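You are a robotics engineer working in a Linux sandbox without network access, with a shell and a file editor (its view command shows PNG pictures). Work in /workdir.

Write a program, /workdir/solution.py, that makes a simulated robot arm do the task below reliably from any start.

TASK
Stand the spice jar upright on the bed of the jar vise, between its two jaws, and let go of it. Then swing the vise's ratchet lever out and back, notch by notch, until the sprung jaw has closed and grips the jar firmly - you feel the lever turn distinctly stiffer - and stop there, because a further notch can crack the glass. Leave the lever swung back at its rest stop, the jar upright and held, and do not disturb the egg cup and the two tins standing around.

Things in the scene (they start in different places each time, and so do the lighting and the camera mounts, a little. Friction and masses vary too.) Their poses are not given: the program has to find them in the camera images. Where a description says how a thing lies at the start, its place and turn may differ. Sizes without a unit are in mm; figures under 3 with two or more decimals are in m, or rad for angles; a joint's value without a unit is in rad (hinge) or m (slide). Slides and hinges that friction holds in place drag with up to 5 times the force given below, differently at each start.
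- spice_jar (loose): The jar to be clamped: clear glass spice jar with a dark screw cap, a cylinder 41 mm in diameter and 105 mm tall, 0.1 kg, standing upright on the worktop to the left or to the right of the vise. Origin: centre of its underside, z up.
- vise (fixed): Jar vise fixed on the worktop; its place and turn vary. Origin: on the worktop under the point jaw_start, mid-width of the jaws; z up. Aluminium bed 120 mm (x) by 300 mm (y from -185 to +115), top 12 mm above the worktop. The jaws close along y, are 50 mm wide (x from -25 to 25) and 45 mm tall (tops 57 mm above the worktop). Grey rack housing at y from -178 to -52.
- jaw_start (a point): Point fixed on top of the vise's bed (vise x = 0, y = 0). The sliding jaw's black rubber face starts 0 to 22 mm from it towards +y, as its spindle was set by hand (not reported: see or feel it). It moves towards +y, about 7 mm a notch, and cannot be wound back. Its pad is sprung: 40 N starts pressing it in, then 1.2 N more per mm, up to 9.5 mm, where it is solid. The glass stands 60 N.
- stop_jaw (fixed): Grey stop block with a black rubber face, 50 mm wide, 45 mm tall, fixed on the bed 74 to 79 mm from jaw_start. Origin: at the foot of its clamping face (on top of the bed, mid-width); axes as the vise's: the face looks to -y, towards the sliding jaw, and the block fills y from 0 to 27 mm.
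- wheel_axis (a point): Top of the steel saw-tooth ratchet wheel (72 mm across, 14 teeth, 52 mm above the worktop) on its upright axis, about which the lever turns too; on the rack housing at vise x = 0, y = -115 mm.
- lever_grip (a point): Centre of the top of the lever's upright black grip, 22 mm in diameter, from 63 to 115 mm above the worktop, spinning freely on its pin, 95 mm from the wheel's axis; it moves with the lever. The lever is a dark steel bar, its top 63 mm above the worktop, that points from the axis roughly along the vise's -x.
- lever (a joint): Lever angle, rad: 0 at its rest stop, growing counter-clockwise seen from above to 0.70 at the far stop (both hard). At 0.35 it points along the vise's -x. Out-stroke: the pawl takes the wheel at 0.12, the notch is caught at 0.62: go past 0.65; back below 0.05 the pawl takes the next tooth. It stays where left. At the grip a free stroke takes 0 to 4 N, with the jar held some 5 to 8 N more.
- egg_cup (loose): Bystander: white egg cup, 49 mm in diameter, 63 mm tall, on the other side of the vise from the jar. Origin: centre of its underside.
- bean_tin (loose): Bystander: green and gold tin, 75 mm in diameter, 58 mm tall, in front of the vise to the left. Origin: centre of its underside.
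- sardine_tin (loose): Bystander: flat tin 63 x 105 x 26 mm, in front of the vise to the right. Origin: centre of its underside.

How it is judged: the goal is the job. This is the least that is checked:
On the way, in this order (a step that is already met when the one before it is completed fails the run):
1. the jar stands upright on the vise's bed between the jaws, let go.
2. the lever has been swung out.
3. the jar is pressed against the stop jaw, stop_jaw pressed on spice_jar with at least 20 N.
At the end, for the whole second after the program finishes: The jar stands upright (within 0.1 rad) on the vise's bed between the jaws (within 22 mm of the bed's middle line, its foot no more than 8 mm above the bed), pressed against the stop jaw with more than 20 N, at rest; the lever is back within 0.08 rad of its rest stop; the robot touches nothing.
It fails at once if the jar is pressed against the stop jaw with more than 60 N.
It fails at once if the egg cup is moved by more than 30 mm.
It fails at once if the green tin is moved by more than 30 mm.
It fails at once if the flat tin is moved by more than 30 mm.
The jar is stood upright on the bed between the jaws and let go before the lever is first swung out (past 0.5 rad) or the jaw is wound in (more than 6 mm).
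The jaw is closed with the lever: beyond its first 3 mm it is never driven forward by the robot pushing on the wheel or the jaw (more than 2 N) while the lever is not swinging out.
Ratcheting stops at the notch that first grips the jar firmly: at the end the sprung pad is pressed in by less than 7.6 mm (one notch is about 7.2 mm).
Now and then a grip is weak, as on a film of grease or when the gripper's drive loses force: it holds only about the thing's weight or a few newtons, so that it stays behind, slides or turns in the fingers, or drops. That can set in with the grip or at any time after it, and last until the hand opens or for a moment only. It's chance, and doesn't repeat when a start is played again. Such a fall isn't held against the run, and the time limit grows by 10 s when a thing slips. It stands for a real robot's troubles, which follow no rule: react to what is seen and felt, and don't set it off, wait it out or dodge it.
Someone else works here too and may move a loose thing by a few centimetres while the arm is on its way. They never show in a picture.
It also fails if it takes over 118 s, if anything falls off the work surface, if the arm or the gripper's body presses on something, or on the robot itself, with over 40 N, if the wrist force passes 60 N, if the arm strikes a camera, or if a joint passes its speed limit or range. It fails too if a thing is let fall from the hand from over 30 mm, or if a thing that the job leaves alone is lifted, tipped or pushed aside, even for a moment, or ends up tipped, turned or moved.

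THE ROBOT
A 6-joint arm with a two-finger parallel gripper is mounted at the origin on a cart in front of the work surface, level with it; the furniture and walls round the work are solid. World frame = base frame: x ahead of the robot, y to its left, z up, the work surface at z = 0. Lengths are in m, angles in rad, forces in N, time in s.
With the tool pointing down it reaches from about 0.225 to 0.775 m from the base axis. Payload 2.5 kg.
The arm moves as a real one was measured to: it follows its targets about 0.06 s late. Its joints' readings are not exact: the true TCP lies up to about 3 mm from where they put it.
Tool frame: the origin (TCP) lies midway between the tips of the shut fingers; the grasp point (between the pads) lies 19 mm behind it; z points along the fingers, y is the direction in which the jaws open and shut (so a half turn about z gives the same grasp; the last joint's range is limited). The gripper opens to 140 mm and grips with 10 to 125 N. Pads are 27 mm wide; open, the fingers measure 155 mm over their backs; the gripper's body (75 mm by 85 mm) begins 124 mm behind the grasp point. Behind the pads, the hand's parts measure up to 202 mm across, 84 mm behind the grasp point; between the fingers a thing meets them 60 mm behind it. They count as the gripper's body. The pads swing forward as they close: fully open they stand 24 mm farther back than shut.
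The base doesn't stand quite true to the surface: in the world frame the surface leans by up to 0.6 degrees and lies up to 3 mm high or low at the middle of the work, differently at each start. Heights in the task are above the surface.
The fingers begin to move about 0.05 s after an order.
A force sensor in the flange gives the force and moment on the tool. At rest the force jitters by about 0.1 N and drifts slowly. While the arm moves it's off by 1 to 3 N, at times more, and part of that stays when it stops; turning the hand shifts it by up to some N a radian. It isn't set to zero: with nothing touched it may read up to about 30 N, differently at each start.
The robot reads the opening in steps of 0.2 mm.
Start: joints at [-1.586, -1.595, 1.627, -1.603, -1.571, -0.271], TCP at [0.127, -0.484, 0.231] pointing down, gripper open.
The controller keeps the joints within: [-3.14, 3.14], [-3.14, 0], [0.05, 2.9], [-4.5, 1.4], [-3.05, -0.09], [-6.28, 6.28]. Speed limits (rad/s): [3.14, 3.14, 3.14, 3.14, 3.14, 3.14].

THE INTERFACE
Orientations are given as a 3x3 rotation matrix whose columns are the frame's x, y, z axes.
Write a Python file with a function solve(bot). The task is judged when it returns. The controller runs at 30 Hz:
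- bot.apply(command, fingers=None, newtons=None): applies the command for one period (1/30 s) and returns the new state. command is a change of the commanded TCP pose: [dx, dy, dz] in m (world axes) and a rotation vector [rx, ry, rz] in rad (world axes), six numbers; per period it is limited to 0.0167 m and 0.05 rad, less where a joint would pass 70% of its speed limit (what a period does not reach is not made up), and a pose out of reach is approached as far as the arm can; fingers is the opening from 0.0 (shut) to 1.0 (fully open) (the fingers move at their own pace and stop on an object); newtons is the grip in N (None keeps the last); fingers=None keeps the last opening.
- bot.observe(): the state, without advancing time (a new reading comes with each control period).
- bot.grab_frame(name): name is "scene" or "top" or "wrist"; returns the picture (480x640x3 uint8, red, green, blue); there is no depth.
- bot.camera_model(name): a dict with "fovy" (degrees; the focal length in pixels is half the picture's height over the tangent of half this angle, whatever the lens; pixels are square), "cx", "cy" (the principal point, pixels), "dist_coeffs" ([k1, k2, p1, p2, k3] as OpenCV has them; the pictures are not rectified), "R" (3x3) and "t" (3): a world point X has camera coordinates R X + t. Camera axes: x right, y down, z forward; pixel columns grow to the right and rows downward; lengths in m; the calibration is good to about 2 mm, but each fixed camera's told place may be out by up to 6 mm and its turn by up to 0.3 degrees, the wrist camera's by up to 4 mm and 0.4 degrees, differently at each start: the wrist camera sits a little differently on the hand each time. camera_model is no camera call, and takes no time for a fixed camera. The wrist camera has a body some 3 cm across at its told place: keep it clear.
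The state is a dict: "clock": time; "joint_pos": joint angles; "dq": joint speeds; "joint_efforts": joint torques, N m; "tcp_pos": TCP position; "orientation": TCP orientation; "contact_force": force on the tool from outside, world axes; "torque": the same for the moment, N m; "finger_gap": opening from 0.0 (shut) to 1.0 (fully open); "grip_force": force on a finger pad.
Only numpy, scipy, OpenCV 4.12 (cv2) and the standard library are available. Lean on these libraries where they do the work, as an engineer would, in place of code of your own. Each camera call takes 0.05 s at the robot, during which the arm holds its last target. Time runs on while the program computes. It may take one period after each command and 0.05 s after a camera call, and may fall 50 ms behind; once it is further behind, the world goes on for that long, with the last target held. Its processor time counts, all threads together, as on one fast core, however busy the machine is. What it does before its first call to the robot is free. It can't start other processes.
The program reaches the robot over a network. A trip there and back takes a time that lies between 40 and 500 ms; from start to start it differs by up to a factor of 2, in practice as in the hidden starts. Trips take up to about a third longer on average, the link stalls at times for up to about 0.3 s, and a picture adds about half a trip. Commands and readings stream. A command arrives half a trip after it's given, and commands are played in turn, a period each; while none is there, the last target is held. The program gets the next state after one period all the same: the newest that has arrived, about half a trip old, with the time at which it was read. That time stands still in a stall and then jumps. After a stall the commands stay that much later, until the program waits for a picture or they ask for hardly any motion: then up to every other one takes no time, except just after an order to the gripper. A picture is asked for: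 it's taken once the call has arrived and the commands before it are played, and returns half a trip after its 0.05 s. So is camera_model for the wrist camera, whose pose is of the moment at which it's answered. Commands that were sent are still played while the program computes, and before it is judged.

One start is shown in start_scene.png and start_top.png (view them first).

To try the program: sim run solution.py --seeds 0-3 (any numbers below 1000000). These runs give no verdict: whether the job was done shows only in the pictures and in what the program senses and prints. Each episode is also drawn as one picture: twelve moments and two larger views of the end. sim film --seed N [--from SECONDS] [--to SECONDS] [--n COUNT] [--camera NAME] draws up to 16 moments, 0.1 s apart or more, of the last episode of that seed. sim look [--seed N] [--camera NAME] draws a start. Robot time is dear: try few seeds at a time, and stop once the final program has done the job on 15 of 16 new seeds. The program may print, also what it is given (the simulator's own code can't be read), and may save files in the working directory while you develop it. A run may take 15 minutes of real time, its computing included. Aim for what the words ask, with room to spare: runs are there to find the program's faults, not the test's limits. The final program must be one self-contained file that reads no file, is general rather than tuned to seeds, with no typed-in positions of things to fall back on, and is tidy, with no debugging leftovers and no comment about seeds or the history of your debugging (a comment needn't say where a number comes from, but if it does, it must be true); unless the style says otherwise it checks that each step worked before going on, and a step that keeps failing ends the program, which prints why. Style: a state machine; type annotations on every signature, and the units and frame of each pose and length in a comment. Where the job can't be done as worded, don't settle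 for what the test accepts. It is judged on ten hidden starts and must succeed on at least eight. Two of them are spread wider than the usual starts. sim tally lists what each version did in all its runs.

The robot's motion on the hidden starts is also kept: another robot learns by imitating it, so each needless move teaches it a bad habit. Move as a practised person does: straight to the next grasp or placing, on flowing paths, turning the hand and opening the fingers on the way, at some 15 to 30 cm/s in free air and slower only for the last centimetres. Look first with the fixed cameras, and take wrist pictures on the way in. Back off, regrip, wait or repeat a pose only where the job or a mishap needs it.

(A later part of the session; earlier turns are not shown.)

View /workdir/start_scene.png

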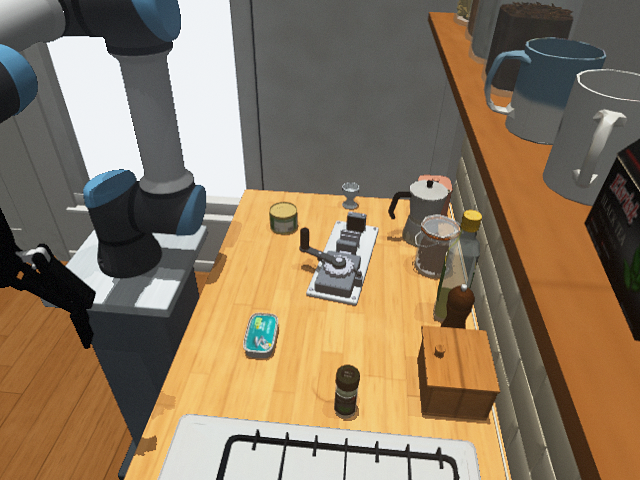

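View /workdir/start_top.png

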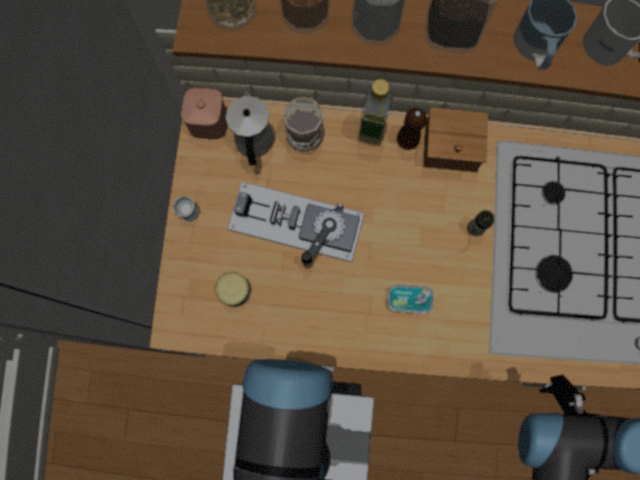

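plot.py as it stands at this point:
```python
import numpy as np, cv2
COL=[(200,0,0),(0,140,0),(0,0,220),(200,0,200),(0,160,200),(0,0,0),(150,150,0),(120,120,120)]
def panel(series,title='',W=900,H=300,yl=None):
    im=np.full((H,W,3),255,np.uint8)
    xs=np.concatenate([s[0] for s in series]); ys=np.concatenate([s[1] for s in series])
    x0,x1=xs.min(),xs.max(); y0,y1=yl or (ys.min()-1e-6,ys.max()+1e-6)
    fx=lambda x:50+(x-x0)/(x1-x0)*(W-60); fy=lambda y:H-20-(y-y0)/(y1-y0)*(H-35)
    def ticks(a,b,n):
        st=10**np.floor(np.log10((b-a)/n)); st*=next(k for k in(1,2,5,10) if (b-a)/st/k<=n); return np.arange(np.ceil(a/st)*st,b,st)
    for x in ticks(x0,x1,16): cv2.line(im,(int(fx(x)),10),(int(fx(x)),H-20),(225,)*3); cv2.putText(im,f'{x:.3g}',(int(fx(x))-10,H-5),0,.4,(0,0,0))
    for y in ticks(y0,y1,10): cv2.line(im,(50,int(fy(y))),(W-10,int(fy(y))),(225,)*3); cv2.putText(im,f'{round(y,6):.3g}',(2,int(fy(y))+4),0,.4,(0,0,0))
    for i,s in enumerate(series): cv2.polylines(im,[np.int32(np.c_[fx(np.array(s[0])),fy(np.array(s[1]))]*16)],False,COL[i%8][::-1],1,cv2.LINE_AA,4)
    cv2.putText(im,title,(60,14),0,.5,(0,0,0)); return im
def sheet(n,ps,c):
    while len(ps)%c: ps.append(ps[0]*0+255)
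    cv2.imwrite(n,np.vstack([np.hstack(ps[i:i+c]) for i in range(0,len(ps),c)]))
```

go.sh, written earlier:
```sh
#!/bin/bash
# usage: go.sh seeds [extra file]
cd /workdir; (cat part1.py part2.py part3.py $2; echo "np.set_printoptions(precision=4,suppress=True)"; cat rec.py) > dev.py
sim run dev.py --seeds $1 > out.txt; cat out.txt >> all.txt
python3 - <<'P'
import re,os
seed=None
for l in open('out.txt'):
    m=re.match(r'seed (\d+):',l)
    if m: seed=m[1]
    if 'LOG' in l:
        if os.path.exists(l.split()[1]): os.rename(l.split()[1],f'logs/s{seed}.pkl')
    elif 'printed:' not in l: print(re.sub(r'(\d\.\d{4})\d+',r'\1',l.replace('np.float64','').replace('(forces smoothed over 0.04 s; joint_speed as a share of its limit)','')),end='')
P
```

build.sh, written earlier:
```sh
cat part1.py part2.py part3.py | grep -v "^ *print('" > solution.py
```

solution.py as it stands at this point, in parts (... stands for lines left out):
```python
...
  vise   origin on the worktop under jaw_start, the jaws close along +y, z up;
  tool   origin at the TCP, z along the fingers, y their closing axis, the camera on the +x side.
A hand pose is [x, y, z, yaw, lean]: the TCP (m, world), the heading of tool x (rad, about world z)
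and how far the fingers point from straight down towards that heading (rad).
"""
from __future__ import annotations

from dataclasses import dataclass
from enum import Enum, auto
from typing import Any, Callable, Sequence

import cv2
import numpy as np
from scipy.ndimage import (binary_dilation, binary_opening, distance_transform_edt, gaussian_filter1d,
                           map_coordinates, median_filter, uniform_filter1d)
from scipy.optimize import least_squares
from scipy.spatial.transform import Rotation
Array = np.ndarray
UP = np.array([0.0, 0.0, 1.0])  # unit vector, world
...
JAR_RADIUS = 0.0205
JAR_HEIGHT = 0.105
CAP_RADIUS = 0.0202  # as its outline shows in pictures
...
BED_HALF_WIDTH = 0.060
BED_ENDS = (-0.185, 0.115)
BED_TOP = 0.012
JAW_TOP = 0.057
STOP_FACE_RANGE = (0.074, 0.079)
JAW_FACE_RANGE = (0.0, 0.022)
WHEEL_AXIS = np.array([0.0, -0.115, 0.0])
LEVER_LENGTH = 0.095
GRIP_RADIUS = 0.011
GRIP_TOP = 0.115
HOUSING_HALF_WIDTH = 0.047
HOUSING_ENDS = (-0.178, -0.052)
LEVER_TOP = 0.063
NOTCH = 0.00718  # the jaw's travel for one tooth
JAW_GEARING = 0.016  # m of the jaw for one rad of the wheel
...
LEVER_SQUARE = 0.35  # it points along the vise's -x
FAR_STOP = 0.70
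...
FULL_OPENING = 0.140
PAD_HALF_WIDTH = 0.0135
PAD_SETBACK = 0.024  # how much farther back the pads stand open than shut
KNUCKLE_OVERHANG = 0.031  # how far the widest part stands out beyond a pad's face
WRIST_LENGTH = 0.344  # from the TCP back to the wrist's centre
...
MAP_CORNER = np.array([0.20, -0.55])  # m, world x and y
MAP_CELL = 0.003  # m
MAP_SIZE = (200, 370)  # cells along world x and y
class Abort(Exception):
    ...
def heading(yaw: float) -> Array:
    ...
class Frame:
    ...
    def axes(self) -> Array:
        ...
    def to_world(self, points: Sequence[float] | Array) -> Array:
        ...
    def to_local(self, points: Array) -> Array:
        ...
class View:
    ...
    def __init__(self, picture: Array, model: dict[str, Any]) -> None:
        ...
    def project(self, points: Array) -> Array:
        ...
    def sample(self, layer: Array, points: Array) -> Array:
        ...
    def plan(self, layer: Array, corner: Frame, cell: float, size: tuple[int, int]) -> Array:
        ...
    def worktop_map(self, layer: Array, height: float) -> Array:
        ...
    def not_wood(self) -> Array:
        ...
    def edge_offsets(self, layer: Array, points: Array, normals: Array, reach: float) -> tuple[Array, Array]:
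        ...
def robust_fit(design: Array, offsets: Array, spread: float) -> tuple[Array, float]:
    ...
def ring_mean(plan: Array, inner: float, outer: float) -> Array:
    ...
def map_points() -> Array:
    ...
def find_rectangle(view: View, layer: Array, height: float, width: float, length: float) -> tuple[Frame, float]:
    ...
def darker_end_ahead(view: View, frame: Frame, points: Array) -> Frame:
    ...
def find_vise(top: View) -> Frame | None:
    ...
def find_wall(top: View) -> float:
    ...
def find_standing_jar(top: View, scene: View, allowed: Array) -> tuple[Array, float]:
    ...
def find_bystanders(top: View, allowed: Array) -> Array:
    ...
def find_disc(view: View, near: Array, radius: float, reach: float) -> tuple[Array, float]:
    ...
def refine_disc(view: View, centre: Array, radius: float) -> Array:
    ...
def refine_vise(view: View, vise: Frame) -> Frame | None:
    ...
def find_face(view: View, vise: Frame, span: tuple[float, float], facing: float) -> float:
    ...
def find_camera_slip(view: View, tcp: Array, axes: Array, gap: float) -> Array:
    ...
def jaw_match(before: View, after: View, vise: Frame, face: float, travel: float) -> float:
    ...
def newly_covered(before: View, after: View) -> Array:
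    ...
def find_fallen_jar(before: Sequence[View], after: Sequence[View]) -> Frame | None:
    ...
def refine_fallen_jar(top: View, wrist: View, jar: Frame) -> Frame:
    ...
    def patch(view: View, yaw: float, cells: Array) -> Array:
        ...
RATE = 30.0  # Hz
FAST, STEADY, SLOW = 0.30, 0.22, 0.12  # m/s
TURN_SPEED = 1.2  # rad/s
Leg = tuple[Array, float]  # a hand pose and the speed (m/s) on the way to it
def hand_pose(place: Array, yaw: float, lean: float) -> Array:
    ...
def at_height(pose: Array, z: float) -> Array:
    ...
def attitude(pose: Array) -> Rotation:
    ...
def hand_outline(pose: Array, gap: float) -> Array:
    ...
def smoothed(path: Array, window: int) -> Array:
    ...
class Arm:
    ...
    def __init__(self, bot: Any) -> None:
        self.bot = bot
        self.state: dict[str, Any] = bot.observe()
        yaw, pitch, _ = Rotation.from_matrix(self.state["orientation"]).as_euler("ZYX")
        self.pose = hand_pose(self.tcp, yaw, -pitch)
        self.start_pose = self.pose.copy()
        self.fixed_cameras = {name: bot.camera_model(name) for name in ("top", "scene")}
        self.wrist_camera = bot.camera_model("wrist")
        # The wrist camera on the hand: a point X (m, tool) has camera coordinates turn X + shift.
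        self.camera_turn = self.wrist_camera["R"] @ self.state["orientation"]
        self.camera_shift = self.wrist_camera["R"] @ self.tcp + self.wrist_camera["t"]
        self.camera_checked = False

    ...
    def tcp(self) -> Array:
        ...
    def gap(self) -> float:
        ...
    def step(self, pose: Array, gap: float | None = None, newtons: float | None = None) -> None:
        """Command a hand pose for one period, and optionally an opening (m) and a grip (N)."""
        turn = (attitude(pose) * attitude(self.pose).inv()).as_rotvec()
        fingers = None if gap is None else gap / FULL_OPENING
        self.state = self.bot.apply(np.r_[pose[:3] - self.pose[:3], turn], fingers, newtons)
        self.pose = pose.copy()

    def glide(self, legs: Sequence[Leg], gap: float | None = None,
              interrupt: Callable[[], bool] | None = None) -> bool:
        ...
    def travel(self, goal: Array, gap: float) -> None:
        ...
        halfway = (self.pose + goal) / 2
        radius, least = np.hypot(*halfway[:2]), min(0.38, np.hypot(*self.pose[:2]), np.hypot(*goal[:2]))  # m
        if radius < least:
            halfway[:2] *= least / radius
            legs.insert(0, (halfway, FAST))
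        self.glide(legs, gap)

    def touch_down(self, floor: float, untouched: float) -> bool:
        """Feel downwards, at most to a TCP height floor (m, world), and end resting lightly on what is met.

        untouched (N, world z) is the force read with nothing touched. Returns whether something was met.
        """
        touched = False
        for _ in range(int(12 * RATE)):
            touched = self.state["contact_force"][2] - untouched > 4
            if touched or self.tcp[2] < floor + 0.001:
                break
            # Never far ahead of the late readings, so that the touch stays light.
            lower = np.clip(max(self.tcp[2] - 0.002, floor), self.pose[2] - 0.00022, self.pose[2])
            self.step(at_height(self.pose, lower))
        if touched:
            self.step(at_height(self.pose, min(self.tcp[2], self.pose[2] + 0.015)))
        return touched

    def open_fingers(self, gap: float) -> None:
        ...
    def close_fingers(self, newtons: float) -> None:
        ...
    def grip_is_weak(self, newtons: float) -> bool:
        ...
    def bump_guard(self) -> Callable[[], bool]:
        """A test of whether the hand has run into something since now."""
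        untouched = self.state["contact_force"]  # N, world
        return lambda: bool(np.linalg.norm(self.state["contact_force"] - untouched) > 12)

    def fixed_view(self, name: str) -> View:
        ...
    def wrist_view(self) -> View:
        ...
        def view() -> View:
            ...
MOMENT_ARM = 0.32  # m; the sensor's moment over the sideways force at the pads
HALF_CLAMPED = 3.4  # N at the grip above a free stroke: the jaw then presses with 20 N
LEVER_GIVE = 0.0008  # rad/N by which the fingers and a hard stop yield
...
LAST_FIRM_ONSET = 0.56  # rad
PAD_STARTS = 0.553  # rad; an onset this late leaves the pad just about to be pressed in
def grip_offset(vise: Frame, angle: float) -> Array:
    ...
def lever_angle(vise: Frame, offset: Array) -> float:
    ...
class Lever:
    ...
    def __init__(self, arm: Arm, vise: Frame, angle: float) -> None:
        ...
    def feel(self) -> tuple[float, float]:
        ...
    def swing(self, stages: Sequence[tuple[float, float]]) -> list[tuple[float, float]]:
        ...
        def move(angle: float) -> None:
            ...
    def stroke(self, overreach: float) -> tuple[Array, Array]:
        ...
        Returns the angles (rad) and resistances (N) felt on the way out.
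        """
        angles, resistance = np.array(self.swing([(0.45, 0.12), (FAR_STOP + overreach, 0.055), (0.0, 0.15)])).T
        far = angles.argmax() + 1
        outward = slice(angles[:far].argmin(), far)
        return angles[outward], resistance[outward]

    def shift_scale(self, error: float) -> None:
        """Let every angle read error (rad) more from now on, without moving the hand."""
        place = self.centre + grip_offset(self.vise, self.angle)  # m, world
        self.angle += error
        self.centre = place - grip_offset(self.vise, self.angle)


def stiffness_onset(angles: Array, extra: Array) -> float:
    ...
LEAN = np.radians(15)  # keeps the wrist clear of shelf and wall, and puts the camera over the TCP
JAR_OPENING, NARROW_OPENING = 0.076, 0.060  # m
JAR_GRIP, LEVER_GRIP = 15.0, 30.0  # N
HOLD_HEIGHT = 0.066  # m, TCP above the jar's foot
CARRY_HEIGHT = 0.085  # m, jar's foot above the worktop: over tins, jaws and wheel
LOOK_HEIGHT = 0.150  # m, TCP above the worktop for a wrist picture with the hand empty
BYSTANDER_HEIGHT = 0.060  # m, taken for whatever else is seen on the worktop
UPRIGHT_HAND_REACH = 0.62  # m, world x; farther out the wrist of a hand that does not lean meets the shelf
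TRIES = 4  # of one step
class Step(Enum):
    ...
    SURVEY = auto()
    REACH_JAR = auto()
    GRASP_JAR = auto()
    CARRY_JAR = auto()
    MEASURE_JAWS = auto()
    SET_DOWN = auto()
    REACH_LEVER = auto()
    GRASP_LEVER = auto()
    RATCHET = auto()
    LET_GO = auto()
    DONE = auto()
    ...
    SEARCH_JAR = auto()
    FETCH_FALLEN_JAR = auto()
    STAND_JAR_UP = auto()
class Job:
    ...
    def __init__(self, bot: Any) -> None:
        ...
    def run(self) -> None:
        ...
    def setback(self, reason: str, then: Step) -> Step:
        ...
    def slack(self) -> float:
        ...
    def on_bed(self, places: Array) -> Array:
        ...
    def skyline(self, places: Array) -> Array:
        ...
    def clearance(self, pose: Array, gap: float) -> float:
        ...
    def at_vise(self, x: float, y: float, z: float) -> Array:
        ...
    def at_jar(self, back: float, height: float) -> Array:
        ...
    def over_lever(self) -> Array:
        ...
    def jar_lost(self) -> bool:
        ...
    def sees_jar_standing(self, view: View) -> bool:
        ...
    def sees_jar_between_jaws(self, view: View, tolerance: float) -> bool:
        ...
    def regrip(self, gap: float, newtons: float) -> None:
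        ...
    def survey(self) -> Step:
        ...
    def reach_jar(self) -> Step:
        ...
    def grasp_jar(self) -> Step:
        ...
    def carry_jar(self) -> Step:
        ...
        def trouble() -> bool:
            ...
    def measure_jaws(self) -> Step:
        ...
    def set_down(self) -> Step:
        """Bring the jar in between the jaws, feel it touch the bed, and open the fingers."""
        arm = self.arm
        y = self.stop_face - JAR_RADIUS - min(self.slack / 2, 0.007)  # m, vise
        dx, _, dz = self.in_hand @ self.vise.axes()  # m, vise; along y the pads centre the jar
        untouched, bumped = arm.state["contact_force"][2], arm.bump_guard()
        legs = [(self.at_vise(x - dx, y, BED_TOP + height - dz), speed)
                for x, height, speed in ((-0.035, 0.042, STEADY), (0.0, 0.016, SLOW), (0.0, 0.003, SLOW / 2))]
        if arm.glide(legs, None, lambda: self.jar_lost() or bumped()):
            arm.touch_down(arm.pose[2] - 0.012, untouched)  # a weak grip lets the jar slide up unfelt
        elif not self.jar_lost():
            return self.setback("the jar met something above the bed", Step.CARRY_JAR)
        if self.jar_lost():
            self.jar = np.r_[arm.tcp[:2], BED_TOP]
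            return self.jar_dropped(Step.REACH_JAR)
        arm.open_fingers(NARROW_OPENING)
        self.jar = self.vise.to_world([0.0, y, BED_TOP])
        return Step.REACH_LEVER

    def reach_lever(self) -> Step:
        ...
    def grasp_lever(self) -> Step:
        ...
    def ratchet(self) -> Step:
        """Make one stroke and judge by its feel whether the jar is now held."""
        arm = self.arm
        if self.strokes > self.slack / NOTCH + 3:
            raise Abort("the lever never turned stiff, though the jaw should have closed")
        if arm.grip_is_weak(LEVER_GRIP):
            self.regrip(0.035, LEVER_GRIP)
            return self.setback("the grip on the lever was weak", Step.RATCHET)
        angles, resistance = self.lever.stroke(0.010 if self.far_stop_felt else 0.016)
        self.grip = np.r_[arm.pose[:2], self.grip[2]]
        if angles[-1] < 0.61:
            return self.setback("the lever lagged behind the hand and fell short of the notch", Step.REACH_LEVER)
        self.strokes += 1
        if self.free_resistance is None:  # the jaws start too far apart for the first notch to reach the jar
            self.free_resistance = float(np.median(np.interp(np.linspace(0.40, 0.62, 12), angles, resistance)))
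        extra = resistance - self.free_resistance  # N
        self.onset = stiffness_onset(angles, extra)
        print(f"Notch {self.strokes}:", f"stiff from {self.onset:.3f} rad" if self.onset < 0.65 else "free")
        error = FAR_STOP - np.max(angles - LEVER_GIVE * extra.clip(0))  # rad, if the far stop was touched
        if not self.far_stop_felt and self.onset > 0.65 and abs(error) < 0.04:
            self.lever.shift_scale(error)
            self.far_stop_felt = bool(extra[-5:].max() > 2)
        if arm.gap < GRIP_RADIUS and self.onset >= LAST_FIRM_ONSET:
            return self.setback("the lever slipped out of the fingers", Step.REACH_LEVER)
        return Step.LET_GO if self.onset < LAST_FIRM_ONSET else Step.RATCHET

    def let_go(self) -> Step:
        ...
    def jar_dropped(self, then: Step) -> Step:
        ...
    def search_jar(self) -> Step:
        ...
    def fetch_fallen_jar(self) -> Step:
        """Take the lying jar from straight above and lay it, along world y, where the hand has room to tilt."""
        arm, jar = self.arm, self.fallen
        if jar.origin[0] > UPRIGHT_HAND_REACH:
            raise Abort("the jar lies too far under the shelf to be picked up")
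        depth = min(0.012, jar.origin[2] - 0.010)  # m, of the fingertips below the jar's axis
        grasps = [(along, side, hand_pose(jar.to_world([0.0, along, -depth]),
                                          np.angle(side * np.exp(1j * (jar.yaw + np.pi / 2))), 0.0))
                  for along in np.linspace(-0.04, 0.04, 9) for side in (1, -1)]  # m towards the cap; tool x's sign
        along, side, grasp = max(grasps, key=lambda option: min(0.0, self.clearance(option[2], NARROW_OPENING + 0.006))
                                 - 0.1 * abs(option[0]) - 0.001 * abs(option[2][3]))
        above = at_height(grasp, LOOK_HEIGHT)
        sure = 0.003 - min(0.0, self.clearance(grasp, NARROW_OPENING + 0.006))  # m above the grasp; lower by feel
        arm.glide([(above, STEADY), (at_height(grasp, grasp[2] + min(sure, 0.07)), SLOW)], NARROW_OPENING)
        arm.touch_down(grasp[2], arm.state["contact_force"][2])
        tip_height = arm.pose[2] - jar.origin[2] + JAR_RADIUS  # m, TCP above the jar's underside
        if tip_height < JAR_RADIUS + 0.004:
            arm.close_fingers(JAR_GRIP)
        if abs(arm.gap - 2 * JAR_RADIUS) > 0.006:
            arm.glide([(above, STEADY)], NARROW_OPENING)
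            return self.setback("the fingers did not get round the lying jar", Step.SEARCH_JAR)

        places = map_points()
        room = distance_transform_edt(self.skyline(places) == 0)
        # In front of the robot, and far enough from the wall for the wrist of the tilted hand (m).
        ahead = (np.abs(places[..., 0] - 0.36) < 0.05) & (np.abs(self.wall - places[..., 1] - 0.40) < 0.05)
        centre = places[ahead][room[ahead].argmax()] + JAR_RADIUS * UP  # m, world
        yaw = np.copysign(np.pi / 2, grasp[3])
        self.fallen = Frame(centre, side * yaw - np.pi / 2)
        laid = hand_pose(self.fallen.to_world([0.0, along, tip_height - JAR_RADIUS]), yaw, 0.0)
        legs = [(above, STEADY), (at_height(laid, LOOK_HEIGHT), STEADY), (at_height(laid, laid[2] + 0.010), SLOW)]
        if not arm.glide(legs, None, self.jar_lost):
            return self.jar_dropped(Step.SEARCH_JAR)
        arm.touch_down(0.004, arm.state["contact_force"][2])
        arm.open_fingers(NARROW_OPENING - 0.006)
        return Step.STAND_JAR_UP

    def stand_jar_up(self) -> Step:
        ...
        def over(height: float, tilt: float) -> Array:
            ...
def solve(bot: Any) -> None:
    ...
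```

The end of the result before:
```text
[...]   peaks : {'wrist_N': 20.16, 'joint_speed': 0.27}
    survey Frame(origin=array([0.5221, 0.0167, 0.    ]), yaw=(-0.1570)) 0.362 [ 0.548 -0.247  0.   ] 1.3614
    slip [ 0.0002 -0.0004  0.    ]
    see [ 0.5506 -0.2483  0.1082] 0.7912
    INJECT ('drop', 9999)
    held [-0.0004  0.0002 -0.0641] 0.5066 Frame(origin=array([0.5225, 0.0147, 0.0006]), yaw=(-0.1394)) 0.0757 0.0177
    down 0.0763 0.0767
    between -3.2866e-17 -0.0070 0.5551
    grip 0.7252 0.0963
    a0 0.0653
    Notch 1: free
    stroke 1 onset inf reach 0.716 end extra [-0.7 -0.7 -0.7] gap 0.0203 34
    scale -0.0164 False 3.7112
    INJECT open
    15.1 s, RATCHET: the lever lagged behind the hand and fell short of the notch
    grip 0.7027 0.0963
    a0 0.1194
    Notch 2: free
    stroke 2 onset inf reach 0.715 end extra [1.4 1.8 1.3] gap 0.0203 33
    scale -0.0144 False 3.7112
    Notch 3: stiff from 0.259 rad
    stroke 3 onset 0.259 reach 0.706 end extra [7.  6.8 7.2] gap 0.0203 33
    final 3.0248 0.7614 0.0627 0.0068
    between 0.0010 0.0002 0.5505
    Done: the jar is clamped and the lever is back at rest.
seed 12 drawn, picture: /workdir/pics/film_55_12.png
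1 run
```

```bash
cd /workdir; python3 - <<'E'
import pickle
from plot import *
st,pics,ms=pickle.load(open('logs/s6.pkl','rb')); S=[s[3] for s in st if 14<s[3]['clock']<48]; g=lambda k:np.array([s[k] for s in S]); t=g('clock'); F=g('contact_force'); F=F-F[0]
sheet('pics/a.png',[panel([(t,g('tcp_pos')[:,2])],W=1800,yl=(0,.16)),panel([(t,F[:,i]) for i in range(3)],W=1800),panel([(t,g('finger_gap')*140),(t,g('grip_force'))],W=1800)],1)
E
```

View /workdir/pics/a.png

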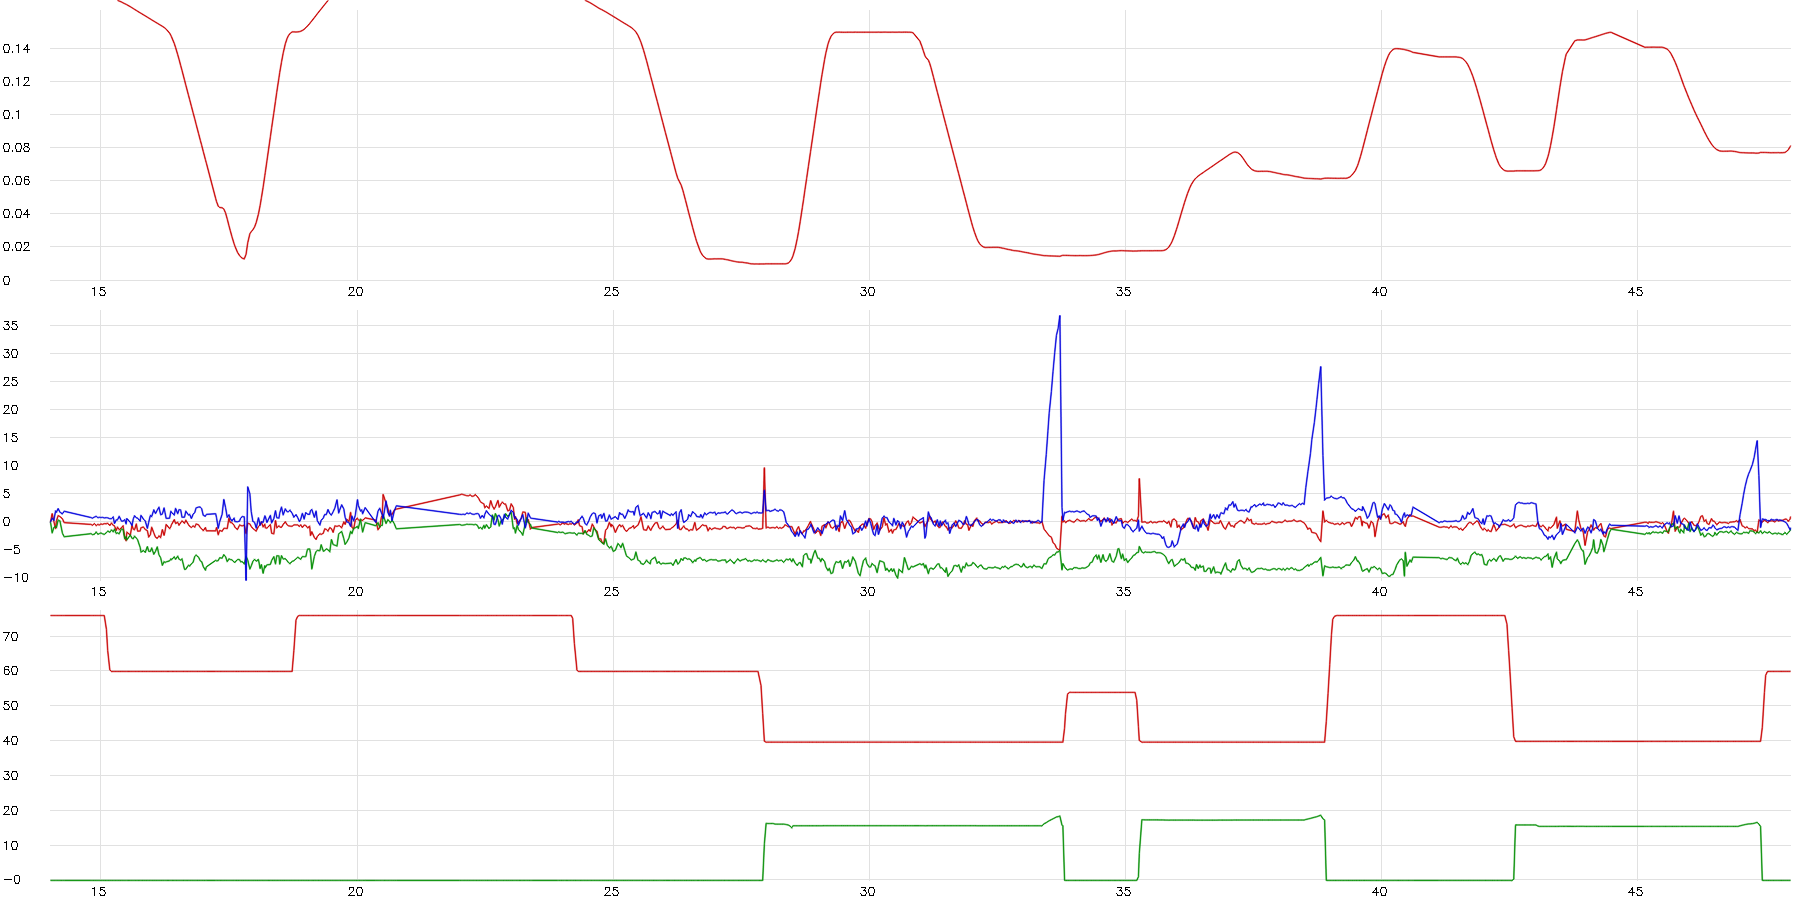

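```bash
cd /workdir; python3 - <<'E'
def rep(s,a,b):
    assert a in s,a
    return s.replace(a,b)
s=open('part1.py').read()
s=rep(s,"from dataclasses","from collections import deque\nfrom dataclasses")
open('part1.py','w').write(s)
s=open('part2.py').read()
s=rep(s,"        self.start_pose = self.pose.copy()\n","        self.start_pose = self.pose.copy()\n        self.forces = deque([self.state[\"contact_force\"]], maxlen=12)  # N, world: the last distinct readings\n")
s=rep(s,'''        self.state = self.bot.apply(np.r_[pose[:3] - self.pose[:3], turn], fingers, newtons)
''','''        clock = self.state["clock"]
        self.state = self.bot.apply(np.r_[pose[:3] - self.pose[:3], turn], fingers, newtons)
        if self.state["clock"] > clock:
            self.forces.append(self.state["contact_force"])
''')
a=s.index("    def touch_down"); b=s.index("                self.step(at_height(self.pose, min(")
s=s[:a]+'''    def touch_down(self, floor: float) -> None:
        """Feel downwards, at most to a TCP height floor (m, world), and end resting lightly on what is met."""
        untouched = np.median(self.forces, axis=0)[2]  # N, world z
        for _ in range(int(12 * RATE)):
            if np.array(self.forces)[-3:, 2].min() - untouched > 3.5:  # N; a jolt does not last three readings
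'''+s[b:]
s=rep(s,'''        untouched = self.state["contact_force"]  # N, world
''','''        untouched = np.median(self.forces, axis=0)  # N, world
''')
open('part2.py','w').write(s)
s=open('part3.py').read()
s=s.replace(', arm.state["contact_force"][2])',')')
s=rep(s,'untouched, bumped = arm.state["contact_force"][2], arm.bump_guard()','bumped = arm.bump_guard()')
s=rep(s,"0.012, untouched)","0.012)")
s=rep(s,'''    def shift_scale(self, error: float) -> None:
        """Let every angle read error (rad) more from now on, without moving the hand."""''','''    def correct_scale(self, error: float) -> None:
        """With the hand at the rest stop, shift the arc's centre so that the far stop reads error (rad) more."""''')
s=rep(s,"self.angle += error\n","self.angle += error / np.cos(FAR_STOP)\n")
s=rep(s,"shift_scale","correct_scale")
s=rep(s,"else 0.016)","else 0.018)")
open('part3.py','w').write(s)
E
sh build.sh; awk 'length>120{print FNR": "length}' solution.py; python3 -m pyflakes solution.py 2>/dev/null; grep -n "print(" solution.py; ./go.sh 14-17
```

```text
722:        print(f"{self.arm.state['clock']:.1f} s, {self.step.name}: {reason}")
965:        print(f"Notch {self.strokes}:", f"stiff from {self.onset:.3f} rad" if self.onset < 0.65 else "free")
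1097:        print("Done: the jar is clamped and the lever is back at rest.")
1099:        print(f"Stopped: {reason}.")
seed 14: ran (20.86 s, 0.13 s of it while the program computed)
  peaks : {'wrist_N': 21.01, 'joint_speed': 0.26}
    survey Frame(origin=array([0.5334, 0.0498, 0.    ]), yaw=(0.1570)) 0.365 [ 0.626 -0.247  0.   ] 0.8686
    slip [-0.002   0.0007  0.    ]
    see [ 0.6261 -0.2488  0.1045] 0.7747
    held [-0.0023 -0.0002 -0.0701] 0.4751 Frame(origin=array([ 0.5335,  0.0474, -0.0029]), yaw=(0.1612)) 0.0772 0.0118
    down 0.0795 0.0792
    between 0.0001 -0.0060 0.5467
    grip 0.6789 0.0963
    a0 0.0447
    Notch 1: free
    stroke 1 onset 0.712 reach 0.716 end extra [-0.6  5.5  7.4] gap 0.0203 33
    scale -0.0109 True 2.1279
    Notch 2: free
    stroke 2 onset 0.702 reach 0.705 end extra [-0.4  5.   6.9] gap 0.0203 33
    Notch 3: free
    stroke 3 onset 0.701 reach 0.706 end extra [-0.3  6.1  7.2] gap 0.0203 33
    Notch 4: stiff from 0.298 rad
    stroke 4 onset 0.298 reach 0.704 end extra [7.1 7.1 6.8] gap 0.0203 33
    final 3.9785 0.5992 -0.0120 0.0045
    between 0.0012 0.0008 0.5503
    Done: the jar is clamped and the lever is back at rest.
seed 15: ran (18.38 s, 0.12 s of it while the program computed)
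  peaks : {'wrist_N': 23.42, 'joint_speed': 0.22}
    survey Frame(origin=array([0.5565, 0.0206, 0.    ]), yaw=(-0.2094)) 0.365 [ 0.437 -0.361  0.   ] 0.6318
    slip [-0.0009 -0.0039  0.    ]
    see [ 0.4406 -0.3642  0.0973] 0.7591
    held [-0.0018  0.0002 -0.0721] 0.4902 Frame(origin=array([ 0.5559,  0.0225, -0.0041]), yaw=(-0.1992)) 0.0754 0.0202
    down 0.0815 0.0800
    between -0.0007 -0.0081 0.5315
    grip 0.6924 0.0946
    a0 0.0706
    Notch 1: free
    stroke 1 onset inf reach 0.72 end extra [-0.7 -1.  -1.3] gap 0.0203 34
    scale -0.0195 False 3.8440
    Notch 2: stiff from 0.532 rad
    stroke 2 onset 0.532 reach 0.707 end extra [6.2 6.1 5.3] gap 0.0203 33
    final 2.0177 0.8377 0.1595 0.0346
    between 0.0009 -0.0017 0.5241
    Done: the jar is clamped and the lever is back at rest.
seed 16: ran (20.46 s, 0.13 s of it while the program computed)
  peaks : {'wrist_N': 20.69, 'joint_speed': 0.22}; upsets: ['spice_jar was moved 20 mm at 2.3 s']
    survey Frame(origin=array([0.5741, 0.0894, 0.    ]), yaw=(-0.1570)) 0.356 [ 0.467 -0.256  0.   ] 1.3397
    slip [-0.0032 -0.0005  0.    ]
    see [ 0.4889 -0.2528  0.112 ] 0.7124
    held [-0.0002  0.0004 -0.0641] 0.4391 Frame(origin=array([ 0.5773,  0.0976, -0.0001]), yaw=(-0.1550)) 0.0755 0.0164
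    down 0.0764 0.0759
    between 2.5915e-17 -0.0069 0.5424
    grip 0.7120 0.0949
    a0 0.0470
    Notch 1: free
    stroke 1 onset 0.708 reach 0.71 end extra [-0.8  6.8  6.9] gap 0.0203 33
    scale -0.0051 True 3.0756
    Notch 2: free
    stroke 2 onset 0.702 reach 0.704 end extra [-0.  -0.6  4.8] gap 0.0203 33
    Notch 3: stiff from 0.365 rad
    stroke 3 onset 0.365 reach 0.7 end extra [7.  7.1 6.3] gap 0.0203 33
    final 2.9425 0.8402 0.0772 0.0067
    between 0.0017 0.0013 0.5407
    Done: the jar is clamped and the lever is back at rest.
seed 17: ran (26.16 s, 0.13 s of it while the program computed)
  peaks : {'wrist_N': 16.37, 'joint_speed': 0.27}
    survey Frame(origin=array([ 0.5115, -0.0046,  0.    ]), yaw=(-0.0523)) 0.365 [ 0.587 -0.307  0.   ] 0.7144
    slip [ 0.0012 -0.0004  0.    ]
    see [ 0.5931 -0.3072  0.1056] 0.7874
    held [-0.0015  0.0002 -0.0677] 0.5084 Frame(origin=array([ 0.5187, -0.0075,  0.0002]), yaw=(-0.0615)) 0.0762 0.0
    down 0.0802 0.0798
    between 0.0010 -0.0079 0.5539
    grip 0.7258 0.0955
    a0 0.0701
    Notch 1: free
    stroke 1 onset inf reach 0.711 end extra [-0.2 -0.2 -6. ] gap 0.0203 33
    scale -0.0111 False 4.3327
    Notch 2: free
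    stroke 2 onset inf reach 0.71 end extra [0.  2.  3.2] gap 0.0203 32
    scale -0.0087 True 4.3327
    Notch 3: free
    stroke 3 onset inf reach 0.701 end extra [0.1 0.1 0.9] gap 0.0203 32
    Notch 4: free
    stroke 4 onset inf reach 0.701 end extra [0.2 0.3 0.9] gap 0.0203 32
    Notch 5: stiff from 0.564 rad
    stroke 5 onset 0.564 reach 0.696 end extra [6.9 6.4 6.6] gap 0.0203 32
    Notch 6: stiff from 0.136 rad
    stroke 6 onset 0.136 reach 0.695 end extra [8.  7.9 7.6] gap 0.0203 32
    final 5.8432 0.4915 -0.2330 0.0263
    between 0.0025 0.0001 0.5515
    Done: the jar is clamped and the lever is back at rest.
seed 14 drawn, picture: /workdir/pics/film_59_14.png
seed 15 drawn, picture: /workdir/pics/film_59_15.png
seed 16 drawn, picture: /workdir/pics/film_59_16.png
seed 17 drawn, picture: /workdir/pics/film_59_17.png
4 run
```

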